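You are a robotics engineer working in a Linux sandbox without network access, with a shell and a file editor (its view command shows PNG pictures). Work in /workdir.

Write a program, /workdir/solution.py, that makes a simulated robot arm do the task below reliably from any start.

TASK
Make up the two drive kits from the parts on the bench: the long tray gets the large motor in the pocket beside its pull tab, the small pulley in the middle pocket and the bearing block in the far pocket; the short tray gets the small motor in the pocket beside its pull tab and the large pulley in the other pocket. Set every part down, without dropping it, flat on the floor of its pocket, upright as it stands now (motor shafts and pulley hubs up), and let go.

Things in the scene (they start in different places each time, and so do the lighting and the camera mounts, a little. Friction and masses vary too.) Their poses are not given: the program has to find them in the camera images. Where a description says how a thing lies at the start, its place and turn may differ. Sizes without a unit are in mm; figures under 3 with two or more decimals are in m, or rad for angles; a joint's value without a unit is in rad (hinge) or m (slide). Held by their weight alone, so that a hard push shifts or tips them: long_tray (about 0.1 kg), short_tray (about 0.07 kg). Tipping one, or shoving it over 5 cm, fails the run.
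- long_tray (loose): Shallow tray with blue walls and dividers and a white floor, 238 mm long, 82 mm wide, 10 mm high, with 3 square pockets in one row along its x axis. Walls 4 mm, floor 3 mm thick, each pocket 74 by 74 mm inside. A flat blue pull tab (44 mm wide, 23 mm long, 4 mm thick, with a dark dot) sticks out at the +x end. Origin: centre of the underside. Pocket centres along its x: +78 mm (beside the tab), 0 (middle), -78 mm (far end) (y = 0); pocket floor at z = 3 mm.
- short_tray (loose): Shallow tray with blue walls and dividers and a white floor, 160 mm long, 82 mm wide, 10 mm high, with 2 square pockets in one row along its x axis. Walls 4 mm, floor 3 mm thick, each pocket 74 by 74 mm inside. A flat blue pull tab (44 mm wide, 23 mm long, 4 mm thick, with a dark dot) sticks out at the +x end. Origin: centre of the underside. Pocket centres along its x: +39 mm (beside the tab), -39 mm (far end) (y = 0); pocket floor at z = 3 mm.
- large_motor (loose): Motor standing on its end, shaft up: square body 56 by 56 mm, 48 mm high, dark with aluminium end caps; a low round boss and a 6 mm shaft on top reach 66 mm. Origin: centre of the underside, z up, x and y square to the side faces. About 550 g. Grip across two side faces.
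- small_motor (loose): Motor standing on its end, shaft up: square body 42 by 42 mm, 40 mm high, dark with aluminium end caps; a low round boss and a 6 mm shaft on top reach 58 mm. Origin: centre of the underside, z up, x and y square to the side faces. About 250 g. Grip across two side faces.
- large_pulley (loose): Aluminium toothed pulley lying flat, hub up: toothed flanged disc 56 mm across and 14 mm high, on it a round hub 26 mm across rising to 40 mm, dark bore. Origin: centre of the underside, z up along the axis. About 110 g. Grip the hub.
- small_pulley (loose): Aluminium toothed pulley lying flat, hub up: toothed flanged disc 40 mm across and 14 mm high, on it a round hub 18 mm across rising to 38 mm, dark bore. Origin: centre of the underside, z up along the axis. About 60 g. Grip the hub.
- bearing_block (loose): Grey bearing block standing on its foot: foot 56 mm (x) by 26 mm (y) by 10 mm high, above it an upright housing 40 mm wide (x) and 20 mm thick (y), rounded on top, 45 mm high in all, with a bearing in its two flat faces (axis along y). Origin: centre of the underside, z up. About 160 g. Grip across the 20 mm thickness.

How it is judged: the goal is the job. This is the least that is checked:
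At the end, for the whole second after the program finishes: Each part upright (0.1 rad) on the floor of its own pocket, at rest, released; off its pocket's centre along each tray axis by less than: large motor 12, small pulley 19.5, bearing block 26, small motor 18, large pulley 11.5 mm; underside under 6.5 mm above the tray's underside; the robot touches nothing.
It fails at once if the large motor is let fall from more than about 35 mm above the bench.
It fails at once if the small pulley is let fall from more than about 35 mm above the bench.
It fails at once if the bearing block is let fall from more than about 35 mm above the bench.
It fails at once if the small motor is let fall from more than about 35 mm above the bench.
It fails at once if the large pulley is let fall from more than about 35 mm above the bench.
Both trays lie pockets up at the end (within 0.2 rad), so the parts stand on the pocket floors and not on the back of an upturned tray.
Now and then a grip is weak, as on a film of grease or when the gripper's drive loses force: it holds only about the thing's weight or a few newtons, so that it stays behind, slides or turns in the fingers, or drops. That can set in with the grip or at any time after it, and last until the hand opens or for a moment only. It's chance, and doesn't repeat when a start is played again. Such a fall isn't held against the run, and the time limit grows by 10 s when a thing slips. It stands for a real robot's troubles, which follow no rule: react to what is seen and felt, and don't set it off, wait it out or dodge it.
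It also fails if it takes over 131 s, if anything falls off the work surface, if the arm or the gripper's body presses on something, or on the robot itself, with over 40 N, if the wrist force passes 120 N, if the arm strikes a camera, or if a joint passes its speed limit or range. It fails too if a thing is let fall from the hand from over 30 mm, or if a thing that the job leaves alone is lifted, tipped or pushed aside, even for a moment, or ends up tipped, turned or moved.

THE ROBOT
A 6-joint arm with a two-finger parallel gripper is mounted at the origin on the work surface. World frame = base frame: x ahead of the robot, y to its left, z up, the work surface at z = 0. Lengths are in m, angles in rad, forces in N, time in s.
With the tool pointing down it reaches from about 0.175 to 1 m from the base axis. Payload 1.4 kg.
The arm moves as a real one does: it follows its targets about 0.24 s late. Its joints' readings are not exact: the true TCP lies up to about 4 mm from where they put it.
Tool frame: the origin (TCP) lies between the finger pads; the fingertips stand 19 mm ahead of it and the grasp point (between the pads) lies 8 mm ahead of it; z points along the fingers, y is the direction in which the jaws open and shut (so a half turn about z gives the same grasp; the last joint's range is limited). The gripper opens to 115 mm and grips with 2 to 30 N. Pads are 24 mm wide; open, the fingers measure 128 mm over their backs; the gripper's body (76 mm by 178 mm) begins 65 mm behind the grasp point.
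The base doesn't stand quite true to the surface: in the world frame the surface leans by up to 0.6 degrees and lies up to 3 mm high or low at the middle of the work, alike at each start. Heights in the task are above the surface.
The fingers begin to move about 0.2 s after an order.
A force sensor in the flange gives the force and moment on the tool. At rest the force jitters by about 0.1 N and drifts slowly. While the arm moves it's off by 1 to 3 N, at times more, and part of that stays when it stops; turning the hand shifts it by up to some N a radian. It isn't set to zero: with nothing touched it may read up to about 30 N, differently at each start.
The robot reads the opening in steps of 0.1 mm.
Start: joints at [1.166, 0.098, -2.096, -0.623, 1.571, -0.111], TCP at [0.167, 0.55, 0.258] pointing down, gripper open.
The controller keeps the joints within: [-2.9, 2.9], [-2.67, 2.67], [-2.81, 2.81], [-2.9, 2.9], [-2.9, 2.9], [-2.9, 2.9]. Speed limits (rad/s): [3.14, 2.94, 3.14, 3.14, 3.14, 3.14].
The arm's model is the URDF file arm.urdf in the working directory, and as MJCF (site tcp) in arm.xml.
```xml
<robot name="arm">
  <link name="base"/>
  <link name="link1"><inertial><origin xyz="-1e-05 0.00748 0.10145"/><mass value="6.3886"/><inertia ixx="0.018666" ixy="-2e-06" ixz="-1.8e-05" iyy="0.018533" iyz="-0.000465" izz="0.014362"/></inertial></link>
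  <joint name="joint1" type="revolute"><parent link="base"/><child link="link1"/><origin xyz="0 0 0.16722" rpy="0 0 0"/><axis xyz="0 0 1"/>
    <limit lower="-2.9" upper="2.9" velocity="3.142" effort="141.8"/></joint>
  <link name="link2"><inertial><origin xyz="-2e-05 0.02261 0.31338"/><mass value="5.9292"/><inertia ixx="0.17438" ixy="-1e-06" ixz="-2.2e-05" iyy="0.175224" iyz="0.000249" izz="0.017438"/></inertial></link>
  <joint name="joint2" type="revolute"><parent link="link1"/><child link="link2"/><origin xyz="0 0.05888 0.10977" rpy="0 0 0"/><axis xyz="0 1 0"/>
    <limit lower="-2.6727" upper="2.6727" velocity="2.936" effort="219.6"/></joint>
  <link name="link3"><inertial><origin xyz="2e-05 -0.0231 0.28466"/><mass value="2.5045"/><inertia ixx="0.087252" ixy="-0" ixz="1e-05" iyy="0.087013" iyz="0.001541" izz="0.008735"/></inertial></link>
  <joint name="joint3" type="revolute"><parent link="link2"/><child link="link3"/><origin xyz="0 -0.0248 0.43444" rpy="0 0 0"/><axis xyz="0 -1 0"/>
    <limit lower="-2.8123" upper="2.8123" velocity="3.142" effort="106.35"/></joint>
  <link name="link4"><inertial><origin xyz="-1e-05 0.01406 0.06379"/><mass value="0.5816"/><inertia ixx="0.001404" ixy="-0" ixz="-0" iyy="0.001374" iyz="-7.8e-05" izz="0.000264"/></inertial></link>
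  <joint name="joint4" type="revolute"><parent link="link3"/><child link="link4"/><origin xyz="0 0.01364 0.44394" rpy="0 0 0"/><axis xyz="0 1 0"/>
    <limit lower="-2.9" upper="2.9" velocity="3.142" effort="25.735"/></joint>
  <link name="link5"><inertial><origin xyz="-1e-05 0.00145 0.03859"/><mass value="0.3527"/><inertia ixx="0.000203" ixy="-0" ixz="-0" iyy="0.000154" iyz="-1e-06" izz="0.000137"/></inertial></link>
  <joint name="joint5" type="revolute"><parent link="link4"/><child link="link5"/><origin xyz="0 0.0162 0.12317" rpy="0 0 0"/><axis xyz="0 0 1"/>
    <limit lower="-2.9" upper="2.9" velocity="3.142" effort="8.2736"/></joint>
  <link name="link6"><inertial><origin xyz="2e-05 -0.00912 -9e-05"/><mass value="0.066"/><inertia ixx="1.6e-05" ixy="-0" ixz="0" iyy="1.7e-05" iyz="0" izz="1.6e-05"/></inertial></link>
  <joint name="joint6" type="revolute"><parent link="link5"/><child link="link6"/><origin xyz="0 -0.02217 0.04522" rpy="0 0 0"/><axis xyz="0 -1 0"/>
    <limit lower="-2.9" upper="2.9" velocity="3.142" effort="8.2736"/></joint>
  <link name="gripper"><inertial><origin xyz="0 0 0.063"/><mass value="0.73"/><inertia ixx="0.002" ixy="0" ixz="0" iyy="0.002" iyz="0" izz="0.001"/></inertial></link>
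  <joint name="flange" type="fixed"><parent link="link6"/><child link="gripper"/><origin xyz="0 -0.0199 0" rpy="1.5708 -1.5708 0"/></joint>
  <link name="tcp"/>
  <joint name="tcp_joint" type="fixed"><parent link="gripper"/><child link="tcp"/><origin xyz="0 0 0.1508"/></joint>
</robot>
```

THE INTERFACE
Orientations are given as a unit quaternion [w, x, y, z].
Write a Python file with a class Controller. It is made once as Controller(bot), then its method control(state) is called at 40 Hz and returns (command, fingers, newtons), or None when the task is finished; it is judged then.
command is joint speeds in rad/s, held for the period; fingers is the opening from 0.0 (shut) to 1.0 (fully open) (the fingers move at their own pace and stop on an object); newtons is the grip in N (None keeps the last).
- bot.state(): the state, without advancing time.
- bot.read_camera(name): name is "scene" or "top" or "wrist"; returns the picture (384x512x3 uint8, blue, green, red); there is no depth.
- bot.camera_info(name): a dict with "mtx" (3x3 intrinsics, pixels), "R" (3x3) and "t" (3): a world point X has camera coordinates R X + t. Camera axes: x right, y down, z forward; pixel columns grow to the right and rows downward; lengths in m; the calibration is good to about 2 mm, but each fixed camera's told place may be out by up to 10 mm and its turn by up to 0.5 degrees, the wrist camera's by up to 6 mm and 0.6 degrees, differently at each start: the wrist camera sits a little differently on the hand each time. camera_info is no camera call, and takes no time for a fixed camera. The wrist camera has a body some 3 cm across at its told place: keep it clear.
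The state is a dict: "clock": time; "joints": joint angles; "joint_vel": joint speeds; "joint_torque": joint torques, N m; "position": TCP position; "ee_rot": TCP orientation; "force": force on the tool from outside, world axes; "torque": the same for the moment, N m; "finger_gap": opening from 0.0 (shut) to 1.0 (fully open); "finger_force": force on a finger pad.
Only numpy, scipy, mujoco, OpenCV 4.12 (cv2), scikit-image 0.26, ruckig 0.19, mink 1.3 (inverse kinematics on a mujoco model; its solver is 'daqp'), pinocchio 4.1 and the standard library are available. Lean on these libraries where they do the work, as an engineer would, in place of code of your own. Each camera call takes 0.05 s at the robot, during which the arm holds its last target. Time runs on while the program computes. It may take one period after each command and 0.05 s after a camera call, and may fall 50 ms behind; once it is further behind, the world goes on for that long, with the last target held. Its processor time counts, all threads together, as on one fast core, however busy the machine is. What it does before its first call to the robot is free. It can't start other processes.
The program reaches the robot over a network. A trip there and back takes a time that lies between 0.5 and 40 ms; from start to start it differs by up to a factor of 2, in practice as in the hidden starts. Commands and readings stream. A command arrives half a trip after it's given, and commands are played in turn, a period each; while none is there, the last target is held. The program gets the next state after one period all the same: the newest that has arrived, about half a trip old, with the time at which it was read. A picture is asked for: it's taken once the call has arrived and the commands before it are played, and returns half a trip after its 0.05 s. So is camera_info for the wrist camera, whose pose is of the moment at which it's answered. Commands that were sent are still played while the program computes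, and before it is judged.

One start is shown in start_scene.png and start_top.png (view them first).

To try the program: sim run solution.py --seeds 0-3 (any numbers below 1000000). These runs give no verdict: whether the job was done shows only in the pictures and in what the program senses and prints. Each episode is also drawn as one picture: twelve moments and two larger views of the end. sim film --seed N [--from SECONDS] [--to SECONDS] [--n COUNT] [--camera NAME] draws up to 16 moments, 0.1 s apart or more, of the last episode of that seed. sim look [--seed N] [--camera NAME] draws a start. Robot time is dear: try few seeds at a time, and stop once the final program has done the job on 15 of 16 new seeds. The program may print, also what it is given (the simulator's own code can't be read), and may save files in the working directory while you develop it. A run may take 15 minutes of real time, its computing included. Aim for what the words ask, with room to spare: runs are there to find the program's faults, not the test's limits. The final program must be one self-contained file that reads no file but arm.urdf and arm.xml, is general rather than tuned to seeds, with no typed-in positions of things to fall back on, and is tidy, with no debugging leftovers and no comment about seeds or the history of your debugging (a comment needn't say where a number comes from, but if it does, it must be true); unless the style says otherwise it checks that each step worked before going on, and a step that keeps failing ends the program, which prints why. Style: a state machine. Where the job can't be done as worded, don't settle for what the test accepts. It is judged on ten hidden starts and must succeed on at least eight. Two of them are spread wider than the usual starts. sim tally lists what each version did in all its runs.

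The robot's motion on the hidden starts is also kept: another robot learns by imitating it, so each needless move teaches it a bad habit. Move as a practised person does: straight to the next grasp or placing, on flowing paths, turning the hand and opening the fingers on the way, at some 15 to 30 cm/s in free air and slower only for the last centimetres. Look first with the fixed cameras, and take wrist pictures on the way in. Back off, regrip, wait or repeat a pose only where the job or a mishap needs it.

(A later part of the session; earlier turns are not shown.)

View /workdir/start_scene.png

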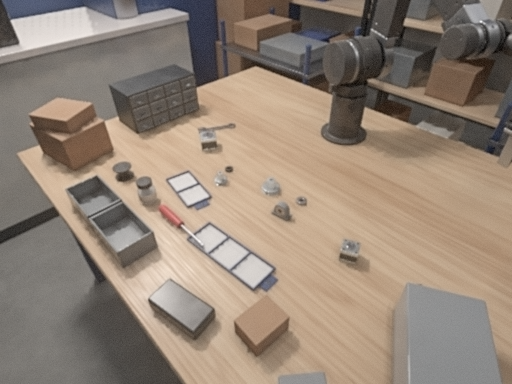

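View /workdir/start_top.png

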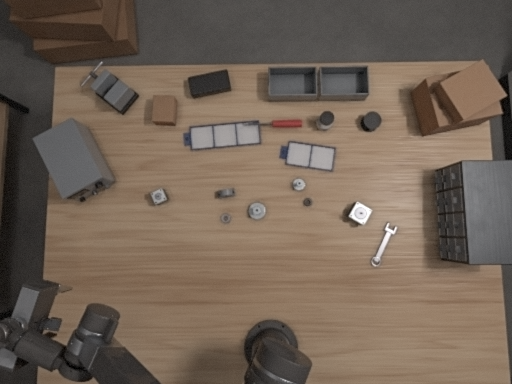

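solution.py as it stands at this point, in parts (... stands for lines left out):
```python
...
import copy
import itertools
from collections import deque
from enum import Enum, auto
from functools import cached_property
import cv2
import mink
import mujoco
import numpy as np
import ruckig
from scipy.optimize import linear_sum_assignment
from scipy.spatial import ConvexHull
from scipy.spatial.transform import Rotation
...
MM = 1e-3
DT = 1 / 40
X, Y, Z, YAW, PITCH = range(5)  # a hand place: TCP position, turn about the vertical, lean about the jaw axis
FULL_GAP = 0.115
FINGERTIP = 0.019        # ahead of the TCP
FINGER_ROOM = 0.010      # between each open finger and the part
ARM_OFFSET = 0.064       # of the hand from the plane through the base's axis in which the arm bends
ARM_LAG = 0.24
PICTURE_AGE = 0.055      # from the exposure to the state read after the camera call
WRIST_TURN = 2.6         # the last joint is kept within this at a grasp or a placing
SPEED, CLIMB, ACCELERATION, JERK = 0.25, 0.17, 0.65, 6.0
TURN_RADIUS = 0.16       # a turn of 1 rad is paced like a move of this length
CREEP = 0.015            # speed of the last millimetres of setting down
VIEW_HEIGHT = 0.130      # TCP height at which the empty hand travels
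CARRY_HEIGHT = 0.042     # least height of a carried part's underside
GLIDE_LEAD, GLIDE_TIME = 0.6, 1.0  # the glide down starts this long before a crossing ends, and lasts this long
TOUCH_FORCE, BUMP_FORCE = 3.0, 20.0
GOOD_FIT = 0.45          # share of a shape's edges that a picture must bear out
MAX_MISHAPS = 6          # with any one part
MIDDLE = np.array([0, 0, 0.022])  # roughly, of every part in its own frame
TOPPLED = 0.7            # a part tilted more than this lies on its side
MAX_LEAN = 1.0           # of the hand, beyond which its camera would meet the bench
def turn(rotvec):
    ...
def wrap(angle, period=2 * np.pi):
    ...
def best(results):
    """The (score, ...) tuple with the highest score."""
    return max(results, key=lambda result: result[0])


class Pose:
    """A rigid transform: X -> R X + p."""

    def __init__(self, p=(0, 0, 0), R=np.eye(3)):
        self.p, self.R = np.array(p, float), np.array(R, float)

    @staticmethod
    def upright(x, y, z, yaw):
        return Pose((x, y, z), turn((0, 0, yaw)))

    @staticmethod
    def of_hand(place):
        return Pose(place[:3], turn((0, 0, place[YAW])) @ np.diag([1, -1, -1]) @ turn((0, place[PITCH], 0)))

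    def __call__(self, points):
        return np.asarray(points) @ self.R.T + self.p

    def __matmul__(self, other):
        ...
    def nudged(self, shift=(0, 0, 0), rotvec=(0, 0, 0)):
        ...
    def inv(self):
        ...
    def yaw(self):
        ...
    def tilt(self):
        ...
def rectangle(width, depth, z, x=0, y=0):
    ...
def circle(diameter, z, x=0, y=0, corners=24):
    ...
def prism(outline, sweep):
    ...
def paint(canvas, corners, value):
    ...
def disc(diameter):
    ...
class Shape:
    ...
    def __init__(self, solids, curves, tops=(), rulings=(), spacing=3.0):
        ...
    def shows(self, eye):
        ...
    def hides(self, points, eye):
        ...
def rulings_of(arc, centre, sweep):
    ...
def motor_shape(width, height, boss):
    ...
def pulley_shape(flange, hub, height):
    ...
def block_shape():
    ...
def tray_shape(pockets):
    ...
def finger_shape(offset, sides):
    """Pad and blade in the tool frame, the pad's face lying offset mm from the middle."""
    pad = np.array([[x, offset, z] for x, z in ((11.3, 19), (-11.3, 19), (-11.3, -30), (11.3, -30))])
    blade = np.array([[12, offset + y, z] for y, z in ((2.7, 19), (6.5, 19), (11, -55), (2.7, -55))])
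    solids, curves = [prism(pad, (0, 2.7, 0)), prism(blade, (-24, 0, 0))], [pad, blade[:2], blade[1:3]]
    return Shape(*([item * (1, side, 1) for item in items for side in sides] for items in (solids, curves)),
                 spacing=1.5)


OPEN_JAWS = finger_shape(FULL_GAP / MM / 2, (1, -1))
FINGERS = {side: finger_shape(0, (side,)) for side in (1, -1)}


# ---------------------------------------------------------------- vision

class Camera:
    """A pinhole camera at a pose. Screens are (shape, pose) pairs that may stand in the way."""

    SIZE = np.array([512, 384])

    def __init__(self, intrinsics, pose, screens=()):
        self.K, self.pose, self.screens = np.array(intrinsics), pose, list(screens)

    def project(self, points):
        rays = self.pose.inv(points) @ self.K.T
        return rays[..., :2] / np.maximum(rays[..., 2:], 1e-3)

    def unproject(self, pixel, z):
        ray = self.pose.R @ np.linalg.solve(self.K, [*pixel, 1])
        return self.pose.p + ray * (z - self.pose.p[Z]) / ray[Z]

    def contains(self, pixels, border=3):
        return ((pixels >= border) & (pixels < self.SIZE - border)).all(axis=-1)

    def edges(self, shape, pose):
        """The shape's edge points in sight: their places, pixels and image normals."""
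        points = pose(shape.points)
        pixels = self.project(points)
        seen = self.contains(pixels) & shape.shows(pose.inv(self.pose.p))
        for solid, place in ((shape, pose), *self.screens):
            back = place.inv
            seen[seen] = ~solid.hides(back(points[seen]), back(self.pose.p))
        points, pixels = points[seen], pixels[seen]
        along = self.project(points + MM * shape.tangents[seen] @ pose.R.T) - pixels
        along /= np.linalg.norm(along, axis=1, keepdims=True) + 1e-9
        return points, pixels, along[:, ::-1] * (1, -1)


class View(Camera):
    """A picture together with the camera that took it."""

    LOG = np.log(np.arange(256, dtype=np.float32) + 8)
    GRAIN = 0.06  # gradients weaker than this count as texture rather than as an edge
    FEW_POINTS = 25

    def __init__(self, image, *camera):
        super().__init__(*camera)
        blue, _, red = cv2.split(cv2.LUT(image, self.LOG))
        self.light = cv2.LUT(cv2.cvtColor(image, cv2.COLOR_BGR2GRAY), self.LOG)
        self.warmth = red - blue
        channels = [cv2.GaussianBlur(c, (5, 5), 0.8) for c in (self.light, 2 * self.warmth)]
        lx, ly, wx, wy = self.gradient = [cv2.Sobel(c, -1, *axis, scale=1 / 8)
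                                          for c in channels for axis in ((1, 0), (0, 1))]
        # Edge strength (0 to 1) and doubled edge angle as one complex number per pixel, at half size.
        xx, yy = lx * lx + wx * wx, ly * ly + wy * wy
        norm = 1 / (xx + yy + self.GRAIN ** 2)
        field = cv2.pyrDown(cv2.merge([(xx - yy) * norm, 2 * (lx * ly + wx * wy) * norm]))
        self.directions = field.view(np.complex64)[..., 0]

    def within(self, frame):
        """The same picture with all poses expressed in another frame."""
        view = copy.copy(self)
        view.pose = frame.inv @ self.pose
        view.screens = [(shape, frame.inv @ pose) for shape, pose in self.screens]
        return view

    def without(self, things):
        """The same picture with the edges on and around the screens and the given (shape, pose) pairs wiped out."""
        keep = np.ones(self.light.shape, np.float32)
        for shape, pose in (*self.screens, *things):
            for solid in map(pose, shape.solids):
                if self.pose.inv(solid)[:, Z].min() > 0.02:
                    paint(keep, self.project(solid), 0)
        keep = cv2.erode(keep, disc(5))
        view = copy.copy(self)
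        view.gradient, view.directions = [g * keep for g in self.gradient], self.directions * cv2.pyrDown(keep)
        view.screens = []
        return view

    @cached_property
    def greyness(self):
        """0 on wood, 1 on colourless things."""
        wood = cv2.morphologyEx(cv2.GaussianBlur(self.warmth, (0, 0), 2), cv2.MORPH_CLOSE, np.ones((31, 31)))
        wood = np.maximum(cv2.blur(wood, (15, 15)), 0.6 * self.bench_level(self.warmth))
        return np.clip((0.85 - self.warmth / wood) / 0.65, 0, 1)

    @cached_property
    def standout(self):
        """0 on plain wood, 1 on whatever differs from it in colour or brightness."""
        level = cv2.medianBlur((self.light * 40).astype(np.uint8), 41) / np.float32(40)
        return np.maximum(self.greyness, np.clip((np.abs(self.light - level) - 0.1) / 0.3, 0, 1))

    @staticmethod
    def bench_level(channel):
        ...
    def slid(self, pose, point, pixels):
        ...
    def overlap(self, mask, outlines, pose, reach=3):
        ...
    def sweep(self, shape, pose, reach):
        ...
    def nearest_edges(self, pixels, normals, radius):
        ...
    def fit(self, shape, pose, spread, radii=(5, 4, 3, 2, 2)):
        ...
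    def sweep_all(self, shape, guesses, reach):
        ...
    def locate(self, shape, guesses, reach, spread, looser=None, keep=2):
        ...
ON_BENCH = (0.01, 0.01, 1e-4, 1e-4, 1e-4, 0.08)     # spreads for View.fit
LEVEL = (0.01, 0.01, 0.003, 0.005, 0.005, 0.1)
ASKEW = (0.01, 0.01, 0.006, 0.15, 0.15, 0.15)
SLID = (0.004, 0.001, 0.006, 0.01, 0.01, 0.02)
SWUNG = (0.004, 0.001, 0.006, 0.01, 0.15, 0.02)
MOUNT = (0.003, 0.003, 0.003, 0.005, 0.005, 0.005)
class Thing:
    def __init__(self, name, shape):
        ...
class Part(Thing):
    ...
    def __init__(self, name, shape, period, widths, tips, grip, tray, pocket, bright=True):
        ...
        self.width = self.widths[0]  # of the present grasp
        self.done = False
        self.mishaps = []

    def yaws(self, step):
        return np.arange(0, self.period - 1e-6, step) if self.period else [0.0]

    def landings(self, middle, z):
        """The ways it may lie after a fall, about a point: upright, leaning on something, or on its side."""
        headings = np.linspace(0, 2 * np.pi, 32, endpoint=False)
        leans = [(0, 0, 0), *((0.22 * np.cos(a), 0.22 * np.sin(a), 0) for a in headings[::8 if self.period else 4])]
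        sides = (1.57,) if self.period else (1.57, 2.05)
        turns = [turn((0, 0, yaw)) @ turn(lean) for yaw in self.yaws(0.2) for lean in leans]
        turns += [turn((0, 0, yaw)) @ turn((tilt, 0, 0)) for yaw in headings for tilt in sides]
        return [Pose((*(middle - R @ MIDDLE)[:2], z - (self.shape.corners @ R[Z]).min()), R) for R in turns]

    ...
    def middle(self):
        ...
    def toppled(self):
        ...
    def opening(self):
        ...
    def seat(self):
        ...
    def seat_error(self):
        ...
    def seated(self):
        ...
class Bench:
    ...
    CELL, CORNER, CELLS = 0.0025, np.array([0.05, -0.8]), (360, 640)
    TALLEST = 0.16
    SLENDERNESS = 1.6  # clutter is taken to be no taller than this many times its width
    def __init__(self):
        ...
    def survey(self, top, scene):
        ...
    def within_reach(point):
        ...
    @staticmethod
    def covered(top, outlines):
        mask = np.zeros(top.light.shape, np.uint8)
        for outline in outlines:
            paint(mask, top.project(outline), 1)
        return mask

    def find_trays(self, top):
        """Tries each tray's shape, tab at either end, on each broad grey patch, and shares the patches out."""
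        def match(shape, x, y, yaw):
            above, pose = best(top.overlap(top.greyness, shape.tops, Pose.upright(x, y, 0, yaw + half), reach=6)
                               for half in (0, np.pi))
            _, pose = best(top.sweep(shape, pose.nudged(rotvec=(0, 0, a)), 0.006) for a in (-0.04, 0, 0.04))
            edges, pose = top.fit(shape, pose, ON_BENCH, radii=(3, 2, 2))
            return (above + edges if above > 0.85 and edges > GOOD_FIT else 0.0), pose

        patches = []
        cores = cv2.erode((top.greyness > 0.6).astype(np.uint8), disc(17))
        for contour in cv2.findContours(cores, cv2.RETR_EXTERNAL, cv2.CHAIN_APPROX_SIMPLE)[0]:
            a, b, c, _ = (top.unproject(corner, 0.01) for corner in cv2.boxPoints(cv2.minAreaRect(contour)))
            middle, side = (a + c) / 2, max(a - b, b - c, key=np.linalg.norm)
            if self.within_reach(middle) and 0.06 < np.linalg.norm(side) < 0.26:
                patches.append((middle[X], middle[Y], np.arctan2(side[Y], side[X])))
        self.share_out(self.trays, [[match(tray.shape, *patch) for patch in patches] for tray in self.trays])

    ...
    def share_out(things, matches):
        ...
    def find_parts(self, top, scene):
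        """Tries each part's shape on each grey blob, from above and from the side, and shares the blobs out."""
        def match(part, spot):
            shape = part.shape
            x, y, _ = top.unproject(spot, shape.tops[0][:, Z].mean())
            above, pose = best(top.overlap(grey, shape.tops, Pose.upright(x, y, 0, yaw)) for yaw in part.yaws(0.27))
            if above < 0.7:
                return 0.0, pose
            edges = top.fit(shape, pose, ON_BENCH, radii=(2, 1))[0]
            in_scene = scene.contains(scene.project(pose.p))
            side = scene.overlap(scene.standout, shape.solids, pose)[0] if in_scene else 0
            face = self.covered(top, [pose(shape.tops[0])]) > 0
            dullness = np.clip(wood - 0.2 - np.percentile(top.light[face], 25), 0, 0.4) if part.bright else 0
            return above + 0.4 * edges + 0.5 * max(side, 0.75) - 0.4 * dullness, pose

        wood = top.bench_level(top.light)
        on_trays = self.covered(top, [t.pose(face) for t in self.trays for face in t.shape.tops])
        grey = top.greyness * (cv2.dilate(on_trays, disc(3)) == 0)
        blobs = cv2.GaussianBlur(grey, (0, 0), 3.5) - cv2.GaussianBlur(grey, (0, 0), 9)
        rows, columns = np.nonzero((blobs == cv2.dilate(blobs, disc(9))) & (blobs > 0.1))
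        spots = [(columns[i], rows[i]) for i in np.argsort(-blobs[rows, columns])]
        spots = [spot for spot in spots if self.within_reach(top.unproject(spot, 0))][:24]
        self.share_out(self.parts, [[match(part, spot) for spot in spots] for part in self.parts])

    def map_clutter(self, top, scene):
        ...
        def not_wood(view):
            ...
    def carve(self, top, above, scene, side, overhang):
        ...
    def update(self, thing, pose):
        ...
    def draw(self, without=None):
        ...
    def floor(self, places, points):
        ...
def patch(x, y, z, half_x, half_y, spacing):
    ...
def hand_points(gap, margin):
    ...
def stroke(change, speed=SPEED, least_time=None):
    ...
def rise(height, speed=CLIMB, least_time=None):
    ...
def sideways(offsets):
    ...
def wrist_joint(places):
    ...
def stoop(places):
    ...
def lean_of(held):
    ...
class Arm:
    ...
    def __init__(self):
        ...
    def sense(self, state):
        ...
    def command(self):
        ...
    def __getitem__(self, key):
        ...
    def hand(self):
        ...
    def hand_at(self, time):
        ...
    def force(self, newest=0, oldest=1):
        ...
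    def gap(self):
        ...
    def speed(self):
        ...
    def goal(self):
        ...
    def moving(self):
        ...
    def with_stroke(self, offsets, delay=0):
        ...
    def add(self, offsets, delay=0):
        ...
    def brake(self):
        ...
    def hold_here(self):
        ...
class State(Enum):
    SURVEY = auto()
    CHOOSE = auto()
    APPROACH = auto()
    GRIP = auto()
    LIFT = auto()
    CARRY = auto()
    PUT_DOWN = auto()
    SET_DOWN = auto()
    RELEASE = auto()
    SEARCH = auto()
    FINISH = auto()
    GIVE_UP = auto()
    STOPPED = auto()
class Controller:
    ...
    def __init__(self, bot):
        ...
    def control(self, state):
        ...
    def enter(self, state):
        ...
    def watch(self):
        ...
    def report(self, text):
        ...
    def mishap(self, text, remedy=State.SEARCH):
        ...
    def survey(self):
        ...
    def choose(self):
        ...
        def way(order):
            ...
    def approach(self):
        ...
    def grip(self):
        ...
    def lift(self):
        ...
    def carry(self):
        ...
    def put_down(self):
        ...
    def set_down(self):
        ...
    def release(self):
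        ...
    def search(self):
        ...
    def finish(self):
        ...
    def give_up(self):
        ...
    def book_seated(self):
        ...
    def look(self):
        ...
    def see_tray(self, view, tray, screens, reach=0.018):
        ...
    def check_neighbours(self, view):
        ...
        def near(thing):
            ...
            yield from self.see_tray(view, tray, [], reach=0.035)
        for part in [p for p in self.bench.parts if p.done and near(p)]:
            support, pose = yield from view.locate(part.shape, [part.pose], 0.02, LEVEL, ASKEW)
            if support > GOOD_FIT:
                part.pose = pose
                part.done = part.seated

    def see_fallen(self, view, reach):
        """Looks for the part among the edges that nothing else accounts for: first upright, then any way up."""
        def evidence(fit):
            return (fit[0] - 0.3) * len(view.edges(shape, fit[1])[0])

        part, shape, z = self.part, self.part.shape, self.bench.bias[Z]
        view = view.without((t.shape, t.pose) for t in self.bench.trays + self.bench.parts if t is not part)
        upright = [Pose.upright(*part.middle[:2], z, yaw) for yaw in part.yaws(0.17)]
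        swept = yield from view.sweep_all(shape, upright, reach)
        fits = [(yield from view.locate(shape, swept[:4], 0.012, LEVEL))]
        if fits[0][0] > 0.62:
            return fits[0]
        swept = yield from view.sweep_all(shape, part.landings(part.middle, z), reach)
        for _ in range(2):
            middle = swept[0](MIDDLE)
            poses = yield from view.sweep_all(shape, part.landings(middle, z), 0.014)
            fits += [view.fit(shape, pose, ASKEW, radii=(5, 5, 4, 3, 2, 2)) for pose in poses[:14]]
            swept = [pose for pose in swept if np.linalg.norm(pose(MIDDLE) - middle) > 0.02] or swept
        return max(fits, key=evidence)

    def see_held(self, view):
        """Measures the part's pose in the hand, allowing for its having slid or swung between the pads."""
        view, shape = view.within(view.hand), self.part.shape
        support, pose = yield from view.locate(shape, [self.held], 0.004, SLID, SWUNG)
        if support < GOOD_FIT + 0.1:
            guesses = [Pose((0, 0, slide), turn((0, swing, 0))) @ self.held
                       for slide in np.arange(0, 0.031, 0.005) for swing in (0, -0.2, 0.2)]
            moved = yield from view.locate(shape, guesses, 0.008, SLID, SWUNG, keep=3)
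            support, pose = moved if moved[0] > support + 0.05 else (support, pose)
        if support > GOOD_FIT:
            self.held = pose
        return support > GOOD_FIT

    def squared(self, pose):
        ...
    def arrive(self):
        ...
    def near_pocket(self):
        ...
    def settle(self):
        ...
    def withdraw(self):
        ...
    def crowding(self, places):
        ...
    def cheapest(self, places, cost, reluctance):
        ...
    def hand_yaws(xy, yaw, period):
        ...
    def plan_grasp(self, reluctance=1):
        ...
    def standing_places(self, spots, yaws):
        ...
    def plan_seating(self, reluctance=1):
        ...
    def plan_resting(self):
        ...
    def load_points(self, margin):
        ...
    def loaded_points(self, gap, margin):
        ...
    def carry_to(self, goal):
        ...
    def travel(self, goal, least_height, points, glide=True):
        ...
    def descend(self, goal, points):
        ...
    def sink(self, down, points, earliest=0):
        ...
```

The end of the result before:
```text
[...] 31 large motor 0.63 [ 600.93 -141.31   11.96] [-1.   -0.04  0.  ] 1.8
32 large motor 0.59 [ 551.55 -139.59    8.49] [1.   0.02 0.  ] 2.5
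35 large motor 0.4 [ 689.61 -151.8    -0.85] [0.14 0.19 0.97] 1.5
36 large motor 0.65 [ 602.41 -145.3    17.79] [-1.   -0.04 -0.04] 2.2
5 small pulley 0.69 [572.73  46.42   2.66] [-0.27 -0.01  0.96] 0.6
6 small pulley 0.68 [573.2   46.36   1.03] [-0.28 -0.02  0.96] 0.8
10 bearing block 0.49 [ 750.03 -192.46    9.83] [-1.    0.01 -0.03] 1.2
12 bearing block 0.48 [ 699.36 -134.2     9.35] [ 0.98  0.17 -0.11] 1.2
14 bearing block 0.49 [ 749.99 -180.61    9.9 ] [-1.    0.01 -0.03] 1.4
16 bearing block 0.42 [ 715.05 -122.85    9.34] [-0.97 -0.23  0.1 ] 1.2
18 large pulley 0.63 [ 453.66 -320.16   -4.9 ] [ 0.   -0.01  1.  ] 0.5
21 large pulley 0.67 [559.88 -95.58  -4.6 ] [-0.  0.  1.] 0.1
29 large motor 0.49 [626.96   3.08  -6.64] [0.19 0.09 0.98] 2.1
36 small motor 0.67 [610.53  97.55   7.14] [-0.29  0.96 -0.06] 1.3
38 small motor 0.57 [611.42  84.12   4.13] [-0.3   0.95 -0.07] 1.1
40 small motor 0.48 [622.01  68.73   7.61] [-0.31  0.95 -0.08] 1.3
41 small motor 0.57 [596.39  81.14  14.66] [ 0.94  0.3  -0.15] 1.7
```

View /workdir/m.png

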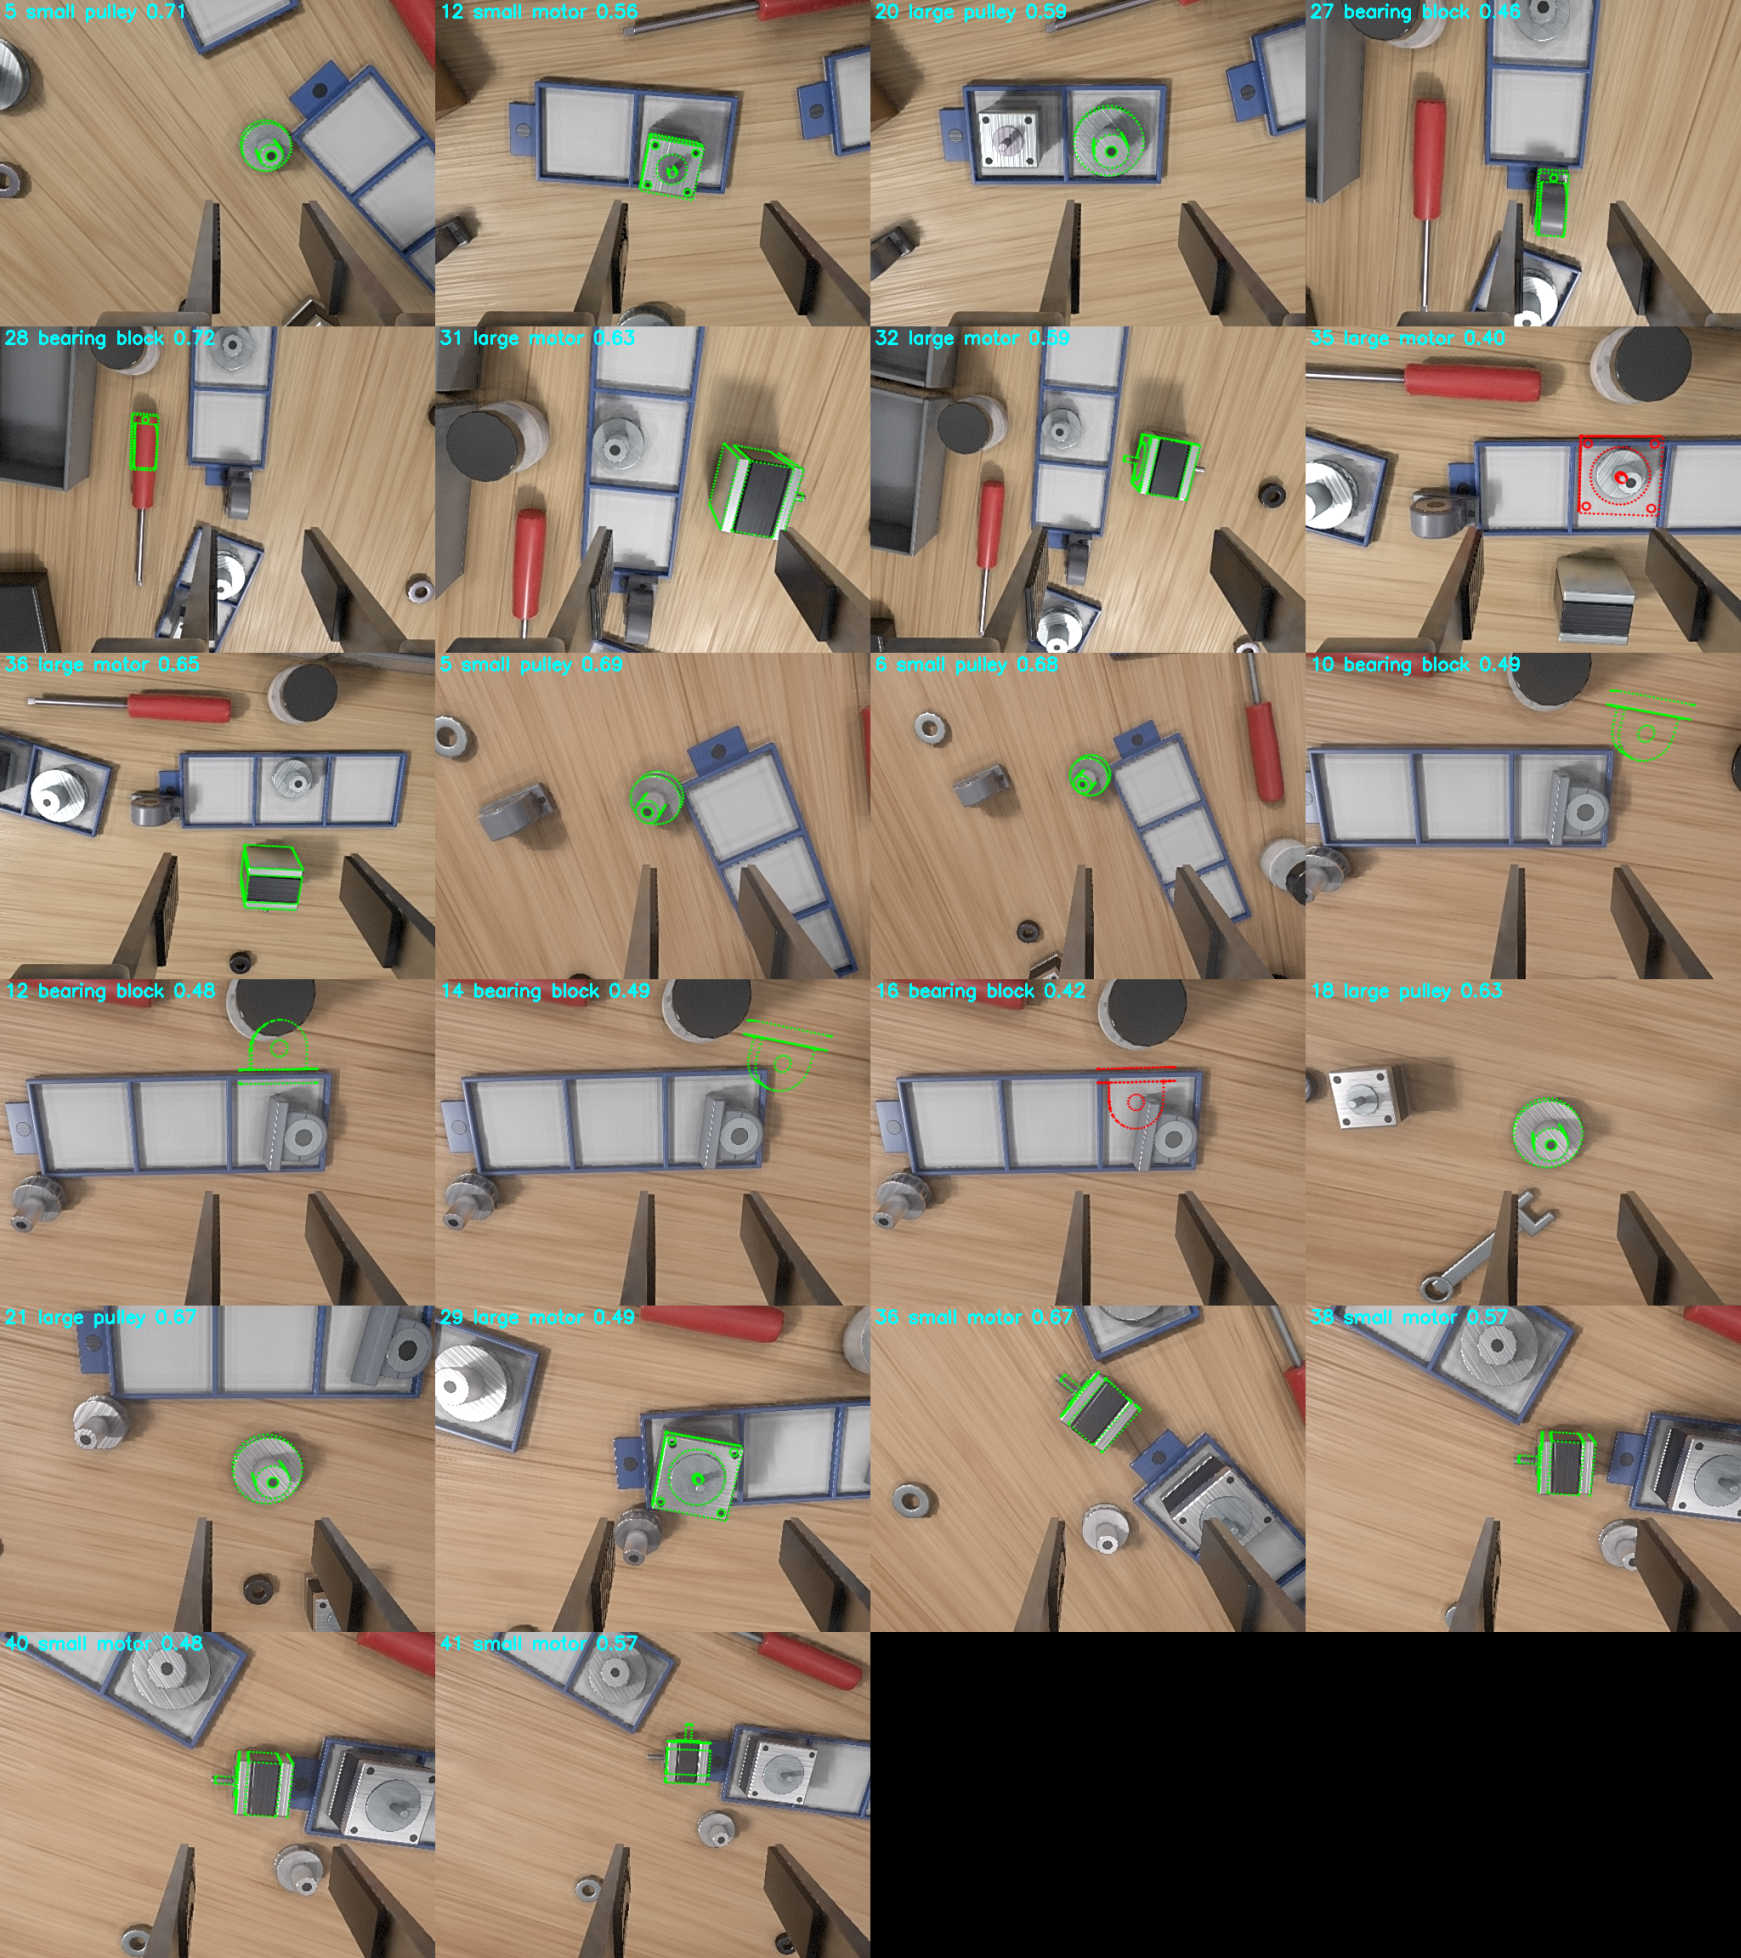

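```bash
cd /workdir; python3 - <<'EOF'
s=open('solution.py').read()
def rep(a,b):
    global s
    assert s.count(a)==1,(s.count(a),a); s=s.replace(a,b)
def between(a,b,new):
    global s
    i=s.index(a);j=s.index(b,i) if b else len(s); s=s[:i]+new+s[j:]
rep('''        points, pixels = points[seen], pixels[seen]
''','''        # Points that crowd together in the image, as those of a face seen edge on do, count once.
        cells = np.floor(pixels[seen] * np.linalg.norm(pose.p - self.pose.p) / (2.4 * MM * self.K[0, 0]))
        seen = np.flatnonzero(seen)[np.unique(cells @ (1, 4096), return_index=True)[1]]
        points, pixels = points[seen], pixels[seen]
''')
between("    def without(","    @cached_property\n    def greyness",'''    def keeping(self, mask):
        """The same picture with the edges outside the mask wiped out."""
        view, mask = copy.copy(self), mask.astype(np.float32)
        view.gradient, view.directions = [g * mask for g in self.gradient], self.directions * cv2.pyrDown(mask)
        view.screens = []
        return view

''')
rep('''    def edges(self, shape, pose):''','''    def covered(self, outlines):
        """A mask of the pixels that the convex outlines or solids cover."""
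        mask = np.zeros(self.SIZE[::-1], np.uint8)
        for outline in outlines:
            if self.pose.inv(outline)[:, Z].min() > 0.02:
                paint(mask, self.project(outline), 1)
        return mask

    def edges(self, shape, pose):''')
between("    @staticmethod\n    def covered(top","    def find_trays","")
s=s.replace("self.covered(top, ","top.covered(")
between("    def see_fallen","    def see_held",'''    def see_fallen(self, view, reach):
        """Looks for the part among the edges that nothing else accounts for, whichever way up it has landed."""
        def evidence(fit):
            return (fit[0] - 0.25) * len(rest.edges(shape, fit[1])[0])

        part, shape, z = self.part, self.part.shape, self.bench.bias[Z]
        known = [*view.screens, *((t.shape, t.pose) for t in self.bench.trays + self.bench.parts if t is not part)]
        unknown = cv2.dilate(view.covered(pose(s) for other, pose in known for s in other.solids), disc(7)) == 0
        grey = (cv2.blur(view.warmth, (3, 3)) < 0.5 * np.percentile(view.warmth[::4, ::4], 70)) & unknown
        rest, metal = view.keeping(unknown), view.keeping(unknown & (cv2.dilate(grey.astype(np.uint8), disc(9)) > 0))

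        swept = yield from metal.sweep_all(shape, part.landings(part.middle, z, upright=True), reach)
        level = yield from rest.locate(shape, swept[:4], 0.012, LEVEL)
        if level[0] > 0.62:
            return view.fit(shape, level[1], LEVEL)
        swept, fits = (yield from metal.sweep_all(shape, part.landings(part.middle, z), reach)), [level]
        for _ in range(2):
            middle = swept[0](MIDDLE)
            poses = yield from rest.sweep_all(shape, part.landings(middle, z), 0.014)
            fits += [rest.fit(shape, pose, ASKEW, radii=(5, 5, 4, 3, 2, 2)) for pose in poses[:16]]
            swept = [pose for pose in swept if np.linalg.norm(pose(MIDDLE) - middle) > 0.02] or swept
        support, pose = view.fit(shape, max(fits, key=evidence)[1], ASKEW)
        if pose.tilt < 0.3:
            level = yield from view.locate(shape, [Pose.upright(*pose(MIDDLE)[:2], z, pose.yaw)], 0.008, LEVEL)
            if level[0] > support - 0.04:
                return level
        return support, pose

''')
rep("    def landings(self, middle, z):","    def landings(self, middle, z, upright=False):")
between("        leans = [(0, 0, 0)","        return [Pose((*(middle",'''        turns = standing = [turn((0, 0, yaw)) for yaw in self.yaws(0.2)]
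        if not upright:
            leans = [turn((0.22 * np.cos(a), 0.22 * np.sin(a), 0)) for a in headings[::8 if self.period else 4]]
            sides = [turn((tilt, 0, 0)) for tilt in ((1.57,) if self.period else (1.57, 2.05))]
            turns = [*standing, *(R @ lean for R in standing for lean in leans),
                     *(turn((0, 0, yaw)) @ side for yaw in headings for side in sides)]
''')
open('solution.py','w').write(s)
EOF
OMP_NUM_THREADS=1 python3 dev/t11.py 16917906 16917903; OMP_NUM_THREADS=1 python3 dev/t10.py | sed 's/np.float64//g' | head -11
```

View /workdir/m.png

View /workdir/m0.png

```text
5 small pulley 0.74 [598.89 -38.85  -4.61] [0. 0. 1.] 0.2
12 small motor 0.75 [635.29  93.27  -7.36] [-0. -0.  1.] 1.3
20 large pulley 0.62 [642.61  86.73  -3.16] [ 0. -0.  1.] 0.8
27 bearing block 0.73 [641.77 -13.31  -3.35] [-0.01  0.11  0.99] 1.6
28 bearing block 0.51 [750.45  75.55   4.35] [-0.14  0.27  0.95] 1.7
31 large motor 0.69 [ 600.23 -140.85    9.94] [-1.   -0.04  0.  ] 1.2
32 large motor 0.63 [ 551.05 -142.51    5.69] [1.   0.04 0.01] 1.8
35 large motor 0.36 [ 642.92 -141.57   21.49] [-1.   -0.05 -0.01] 1.2
36 large motor 0.7 [ 602.94 -145.12   18.43] [-1.   -0.04 -0.05] 1.7
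5 small pulley 0.73 [572.82  46.61   3.66] [-0.27 -0.01  0.96] 0.9
6 small pulley 0.71 [573.37  46.37   2.09] [-0.28 -0.02  0.96] 1.0
10 bearing block 0.33 [ 645.2  -163.25   -1.68] [0.2  0.24 0.95] 1.6
12 bearing block 0.43 [ 658.27 -135.15   12.61] [ 0.05 -1.   -0.  ] 1.3
14 bearing block 0.39 [ 711.53 -123.11    9.75] [-0.97 -0.2   0.1 ] 1.4
16 bearing block 0.44 [ 676.68 -115.49   -3.48] [-0.  0.  1.] 1.4
18 large pulley 0.69 [ 453.83 -320.28   -4.6 ] [ 0. -0.  1.] 0.0
21 large pulley 0.72 [559.78 -95.67  -5.04] [-0.  0.  1.] 0.1
29 large motor 0.68 [635.31   7.27  -4.98] [-0. -0.  1.] 1.2
36 small motor 0.67 [611.07  97.79   5.9 ] [-0.34  0.94 -0.01] 0.9
38 small motor 0.65 [600.12 123.62   4.36] [ 0.35 -0.94  0.05] 1.1
40 small motor 0.66 [610.58 108.89   8.47] [ 0.31 -0.95 -0.  ] 1.1
41 small motor 0.56 [625.86  70.58  12.49] [-0.32  0.94 -0.08] 1.5
tray yaw 77.98188516163108 104.02073273025132 tray score 1.5605038738464083 part score min [1.51 1.51 1.46 1.5  1.55]
25 [1.58 1.61 1.55 1.62 1.58] [0.16 0.24 0.17 0.18 0.04]
68 [1.61 1.61 1.46 1.6  1.6 ] [0.26 0.12 0.06 0.23 0.23]
15 [1.61 1.64 1.6  1.59 1.6 ] [0.17 0.23 0.22 0.15 0.07]
53 [1.63 1.62 1.48 1.56 1.63] [0.24 0.19 0.07 0.23 0.18]
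95 [1.59 1.59 1.48 1.57 1.63] [0.34 0.26 0.08 0.28 0.28]
77 [1.59 1.62 1.49 1.56 1.62] [0.25 0.2  0.08 0.25 0.28]
71 [1.57 1.57 1.46 1.59 1.62] [0.23 0.2  0.08 0.26 0.3 ]
84 [1.64 1.63 1.55 1.61 1.6 ] [0.19 0.24 0.19 0.23 0.09]
22 [1.57 1.62 1.51 1.58 1.59] [0.23 0.19 0.09 0.28 0.23]
[((0.506), 116), ((0.512), 32), ((0.512), 52), ((0.513), 154), ((0.522), 12), ((0.523), 109), ((0.524), 155), ((0.532), 140)] [((-0.492), 143), ((-0.483), 89), ((-0.475), 161), ((-0.474), 37), ((-0.468), 141), ((-0.465), 33), ((-0.461), 3), ((-0.461), 114)]
```

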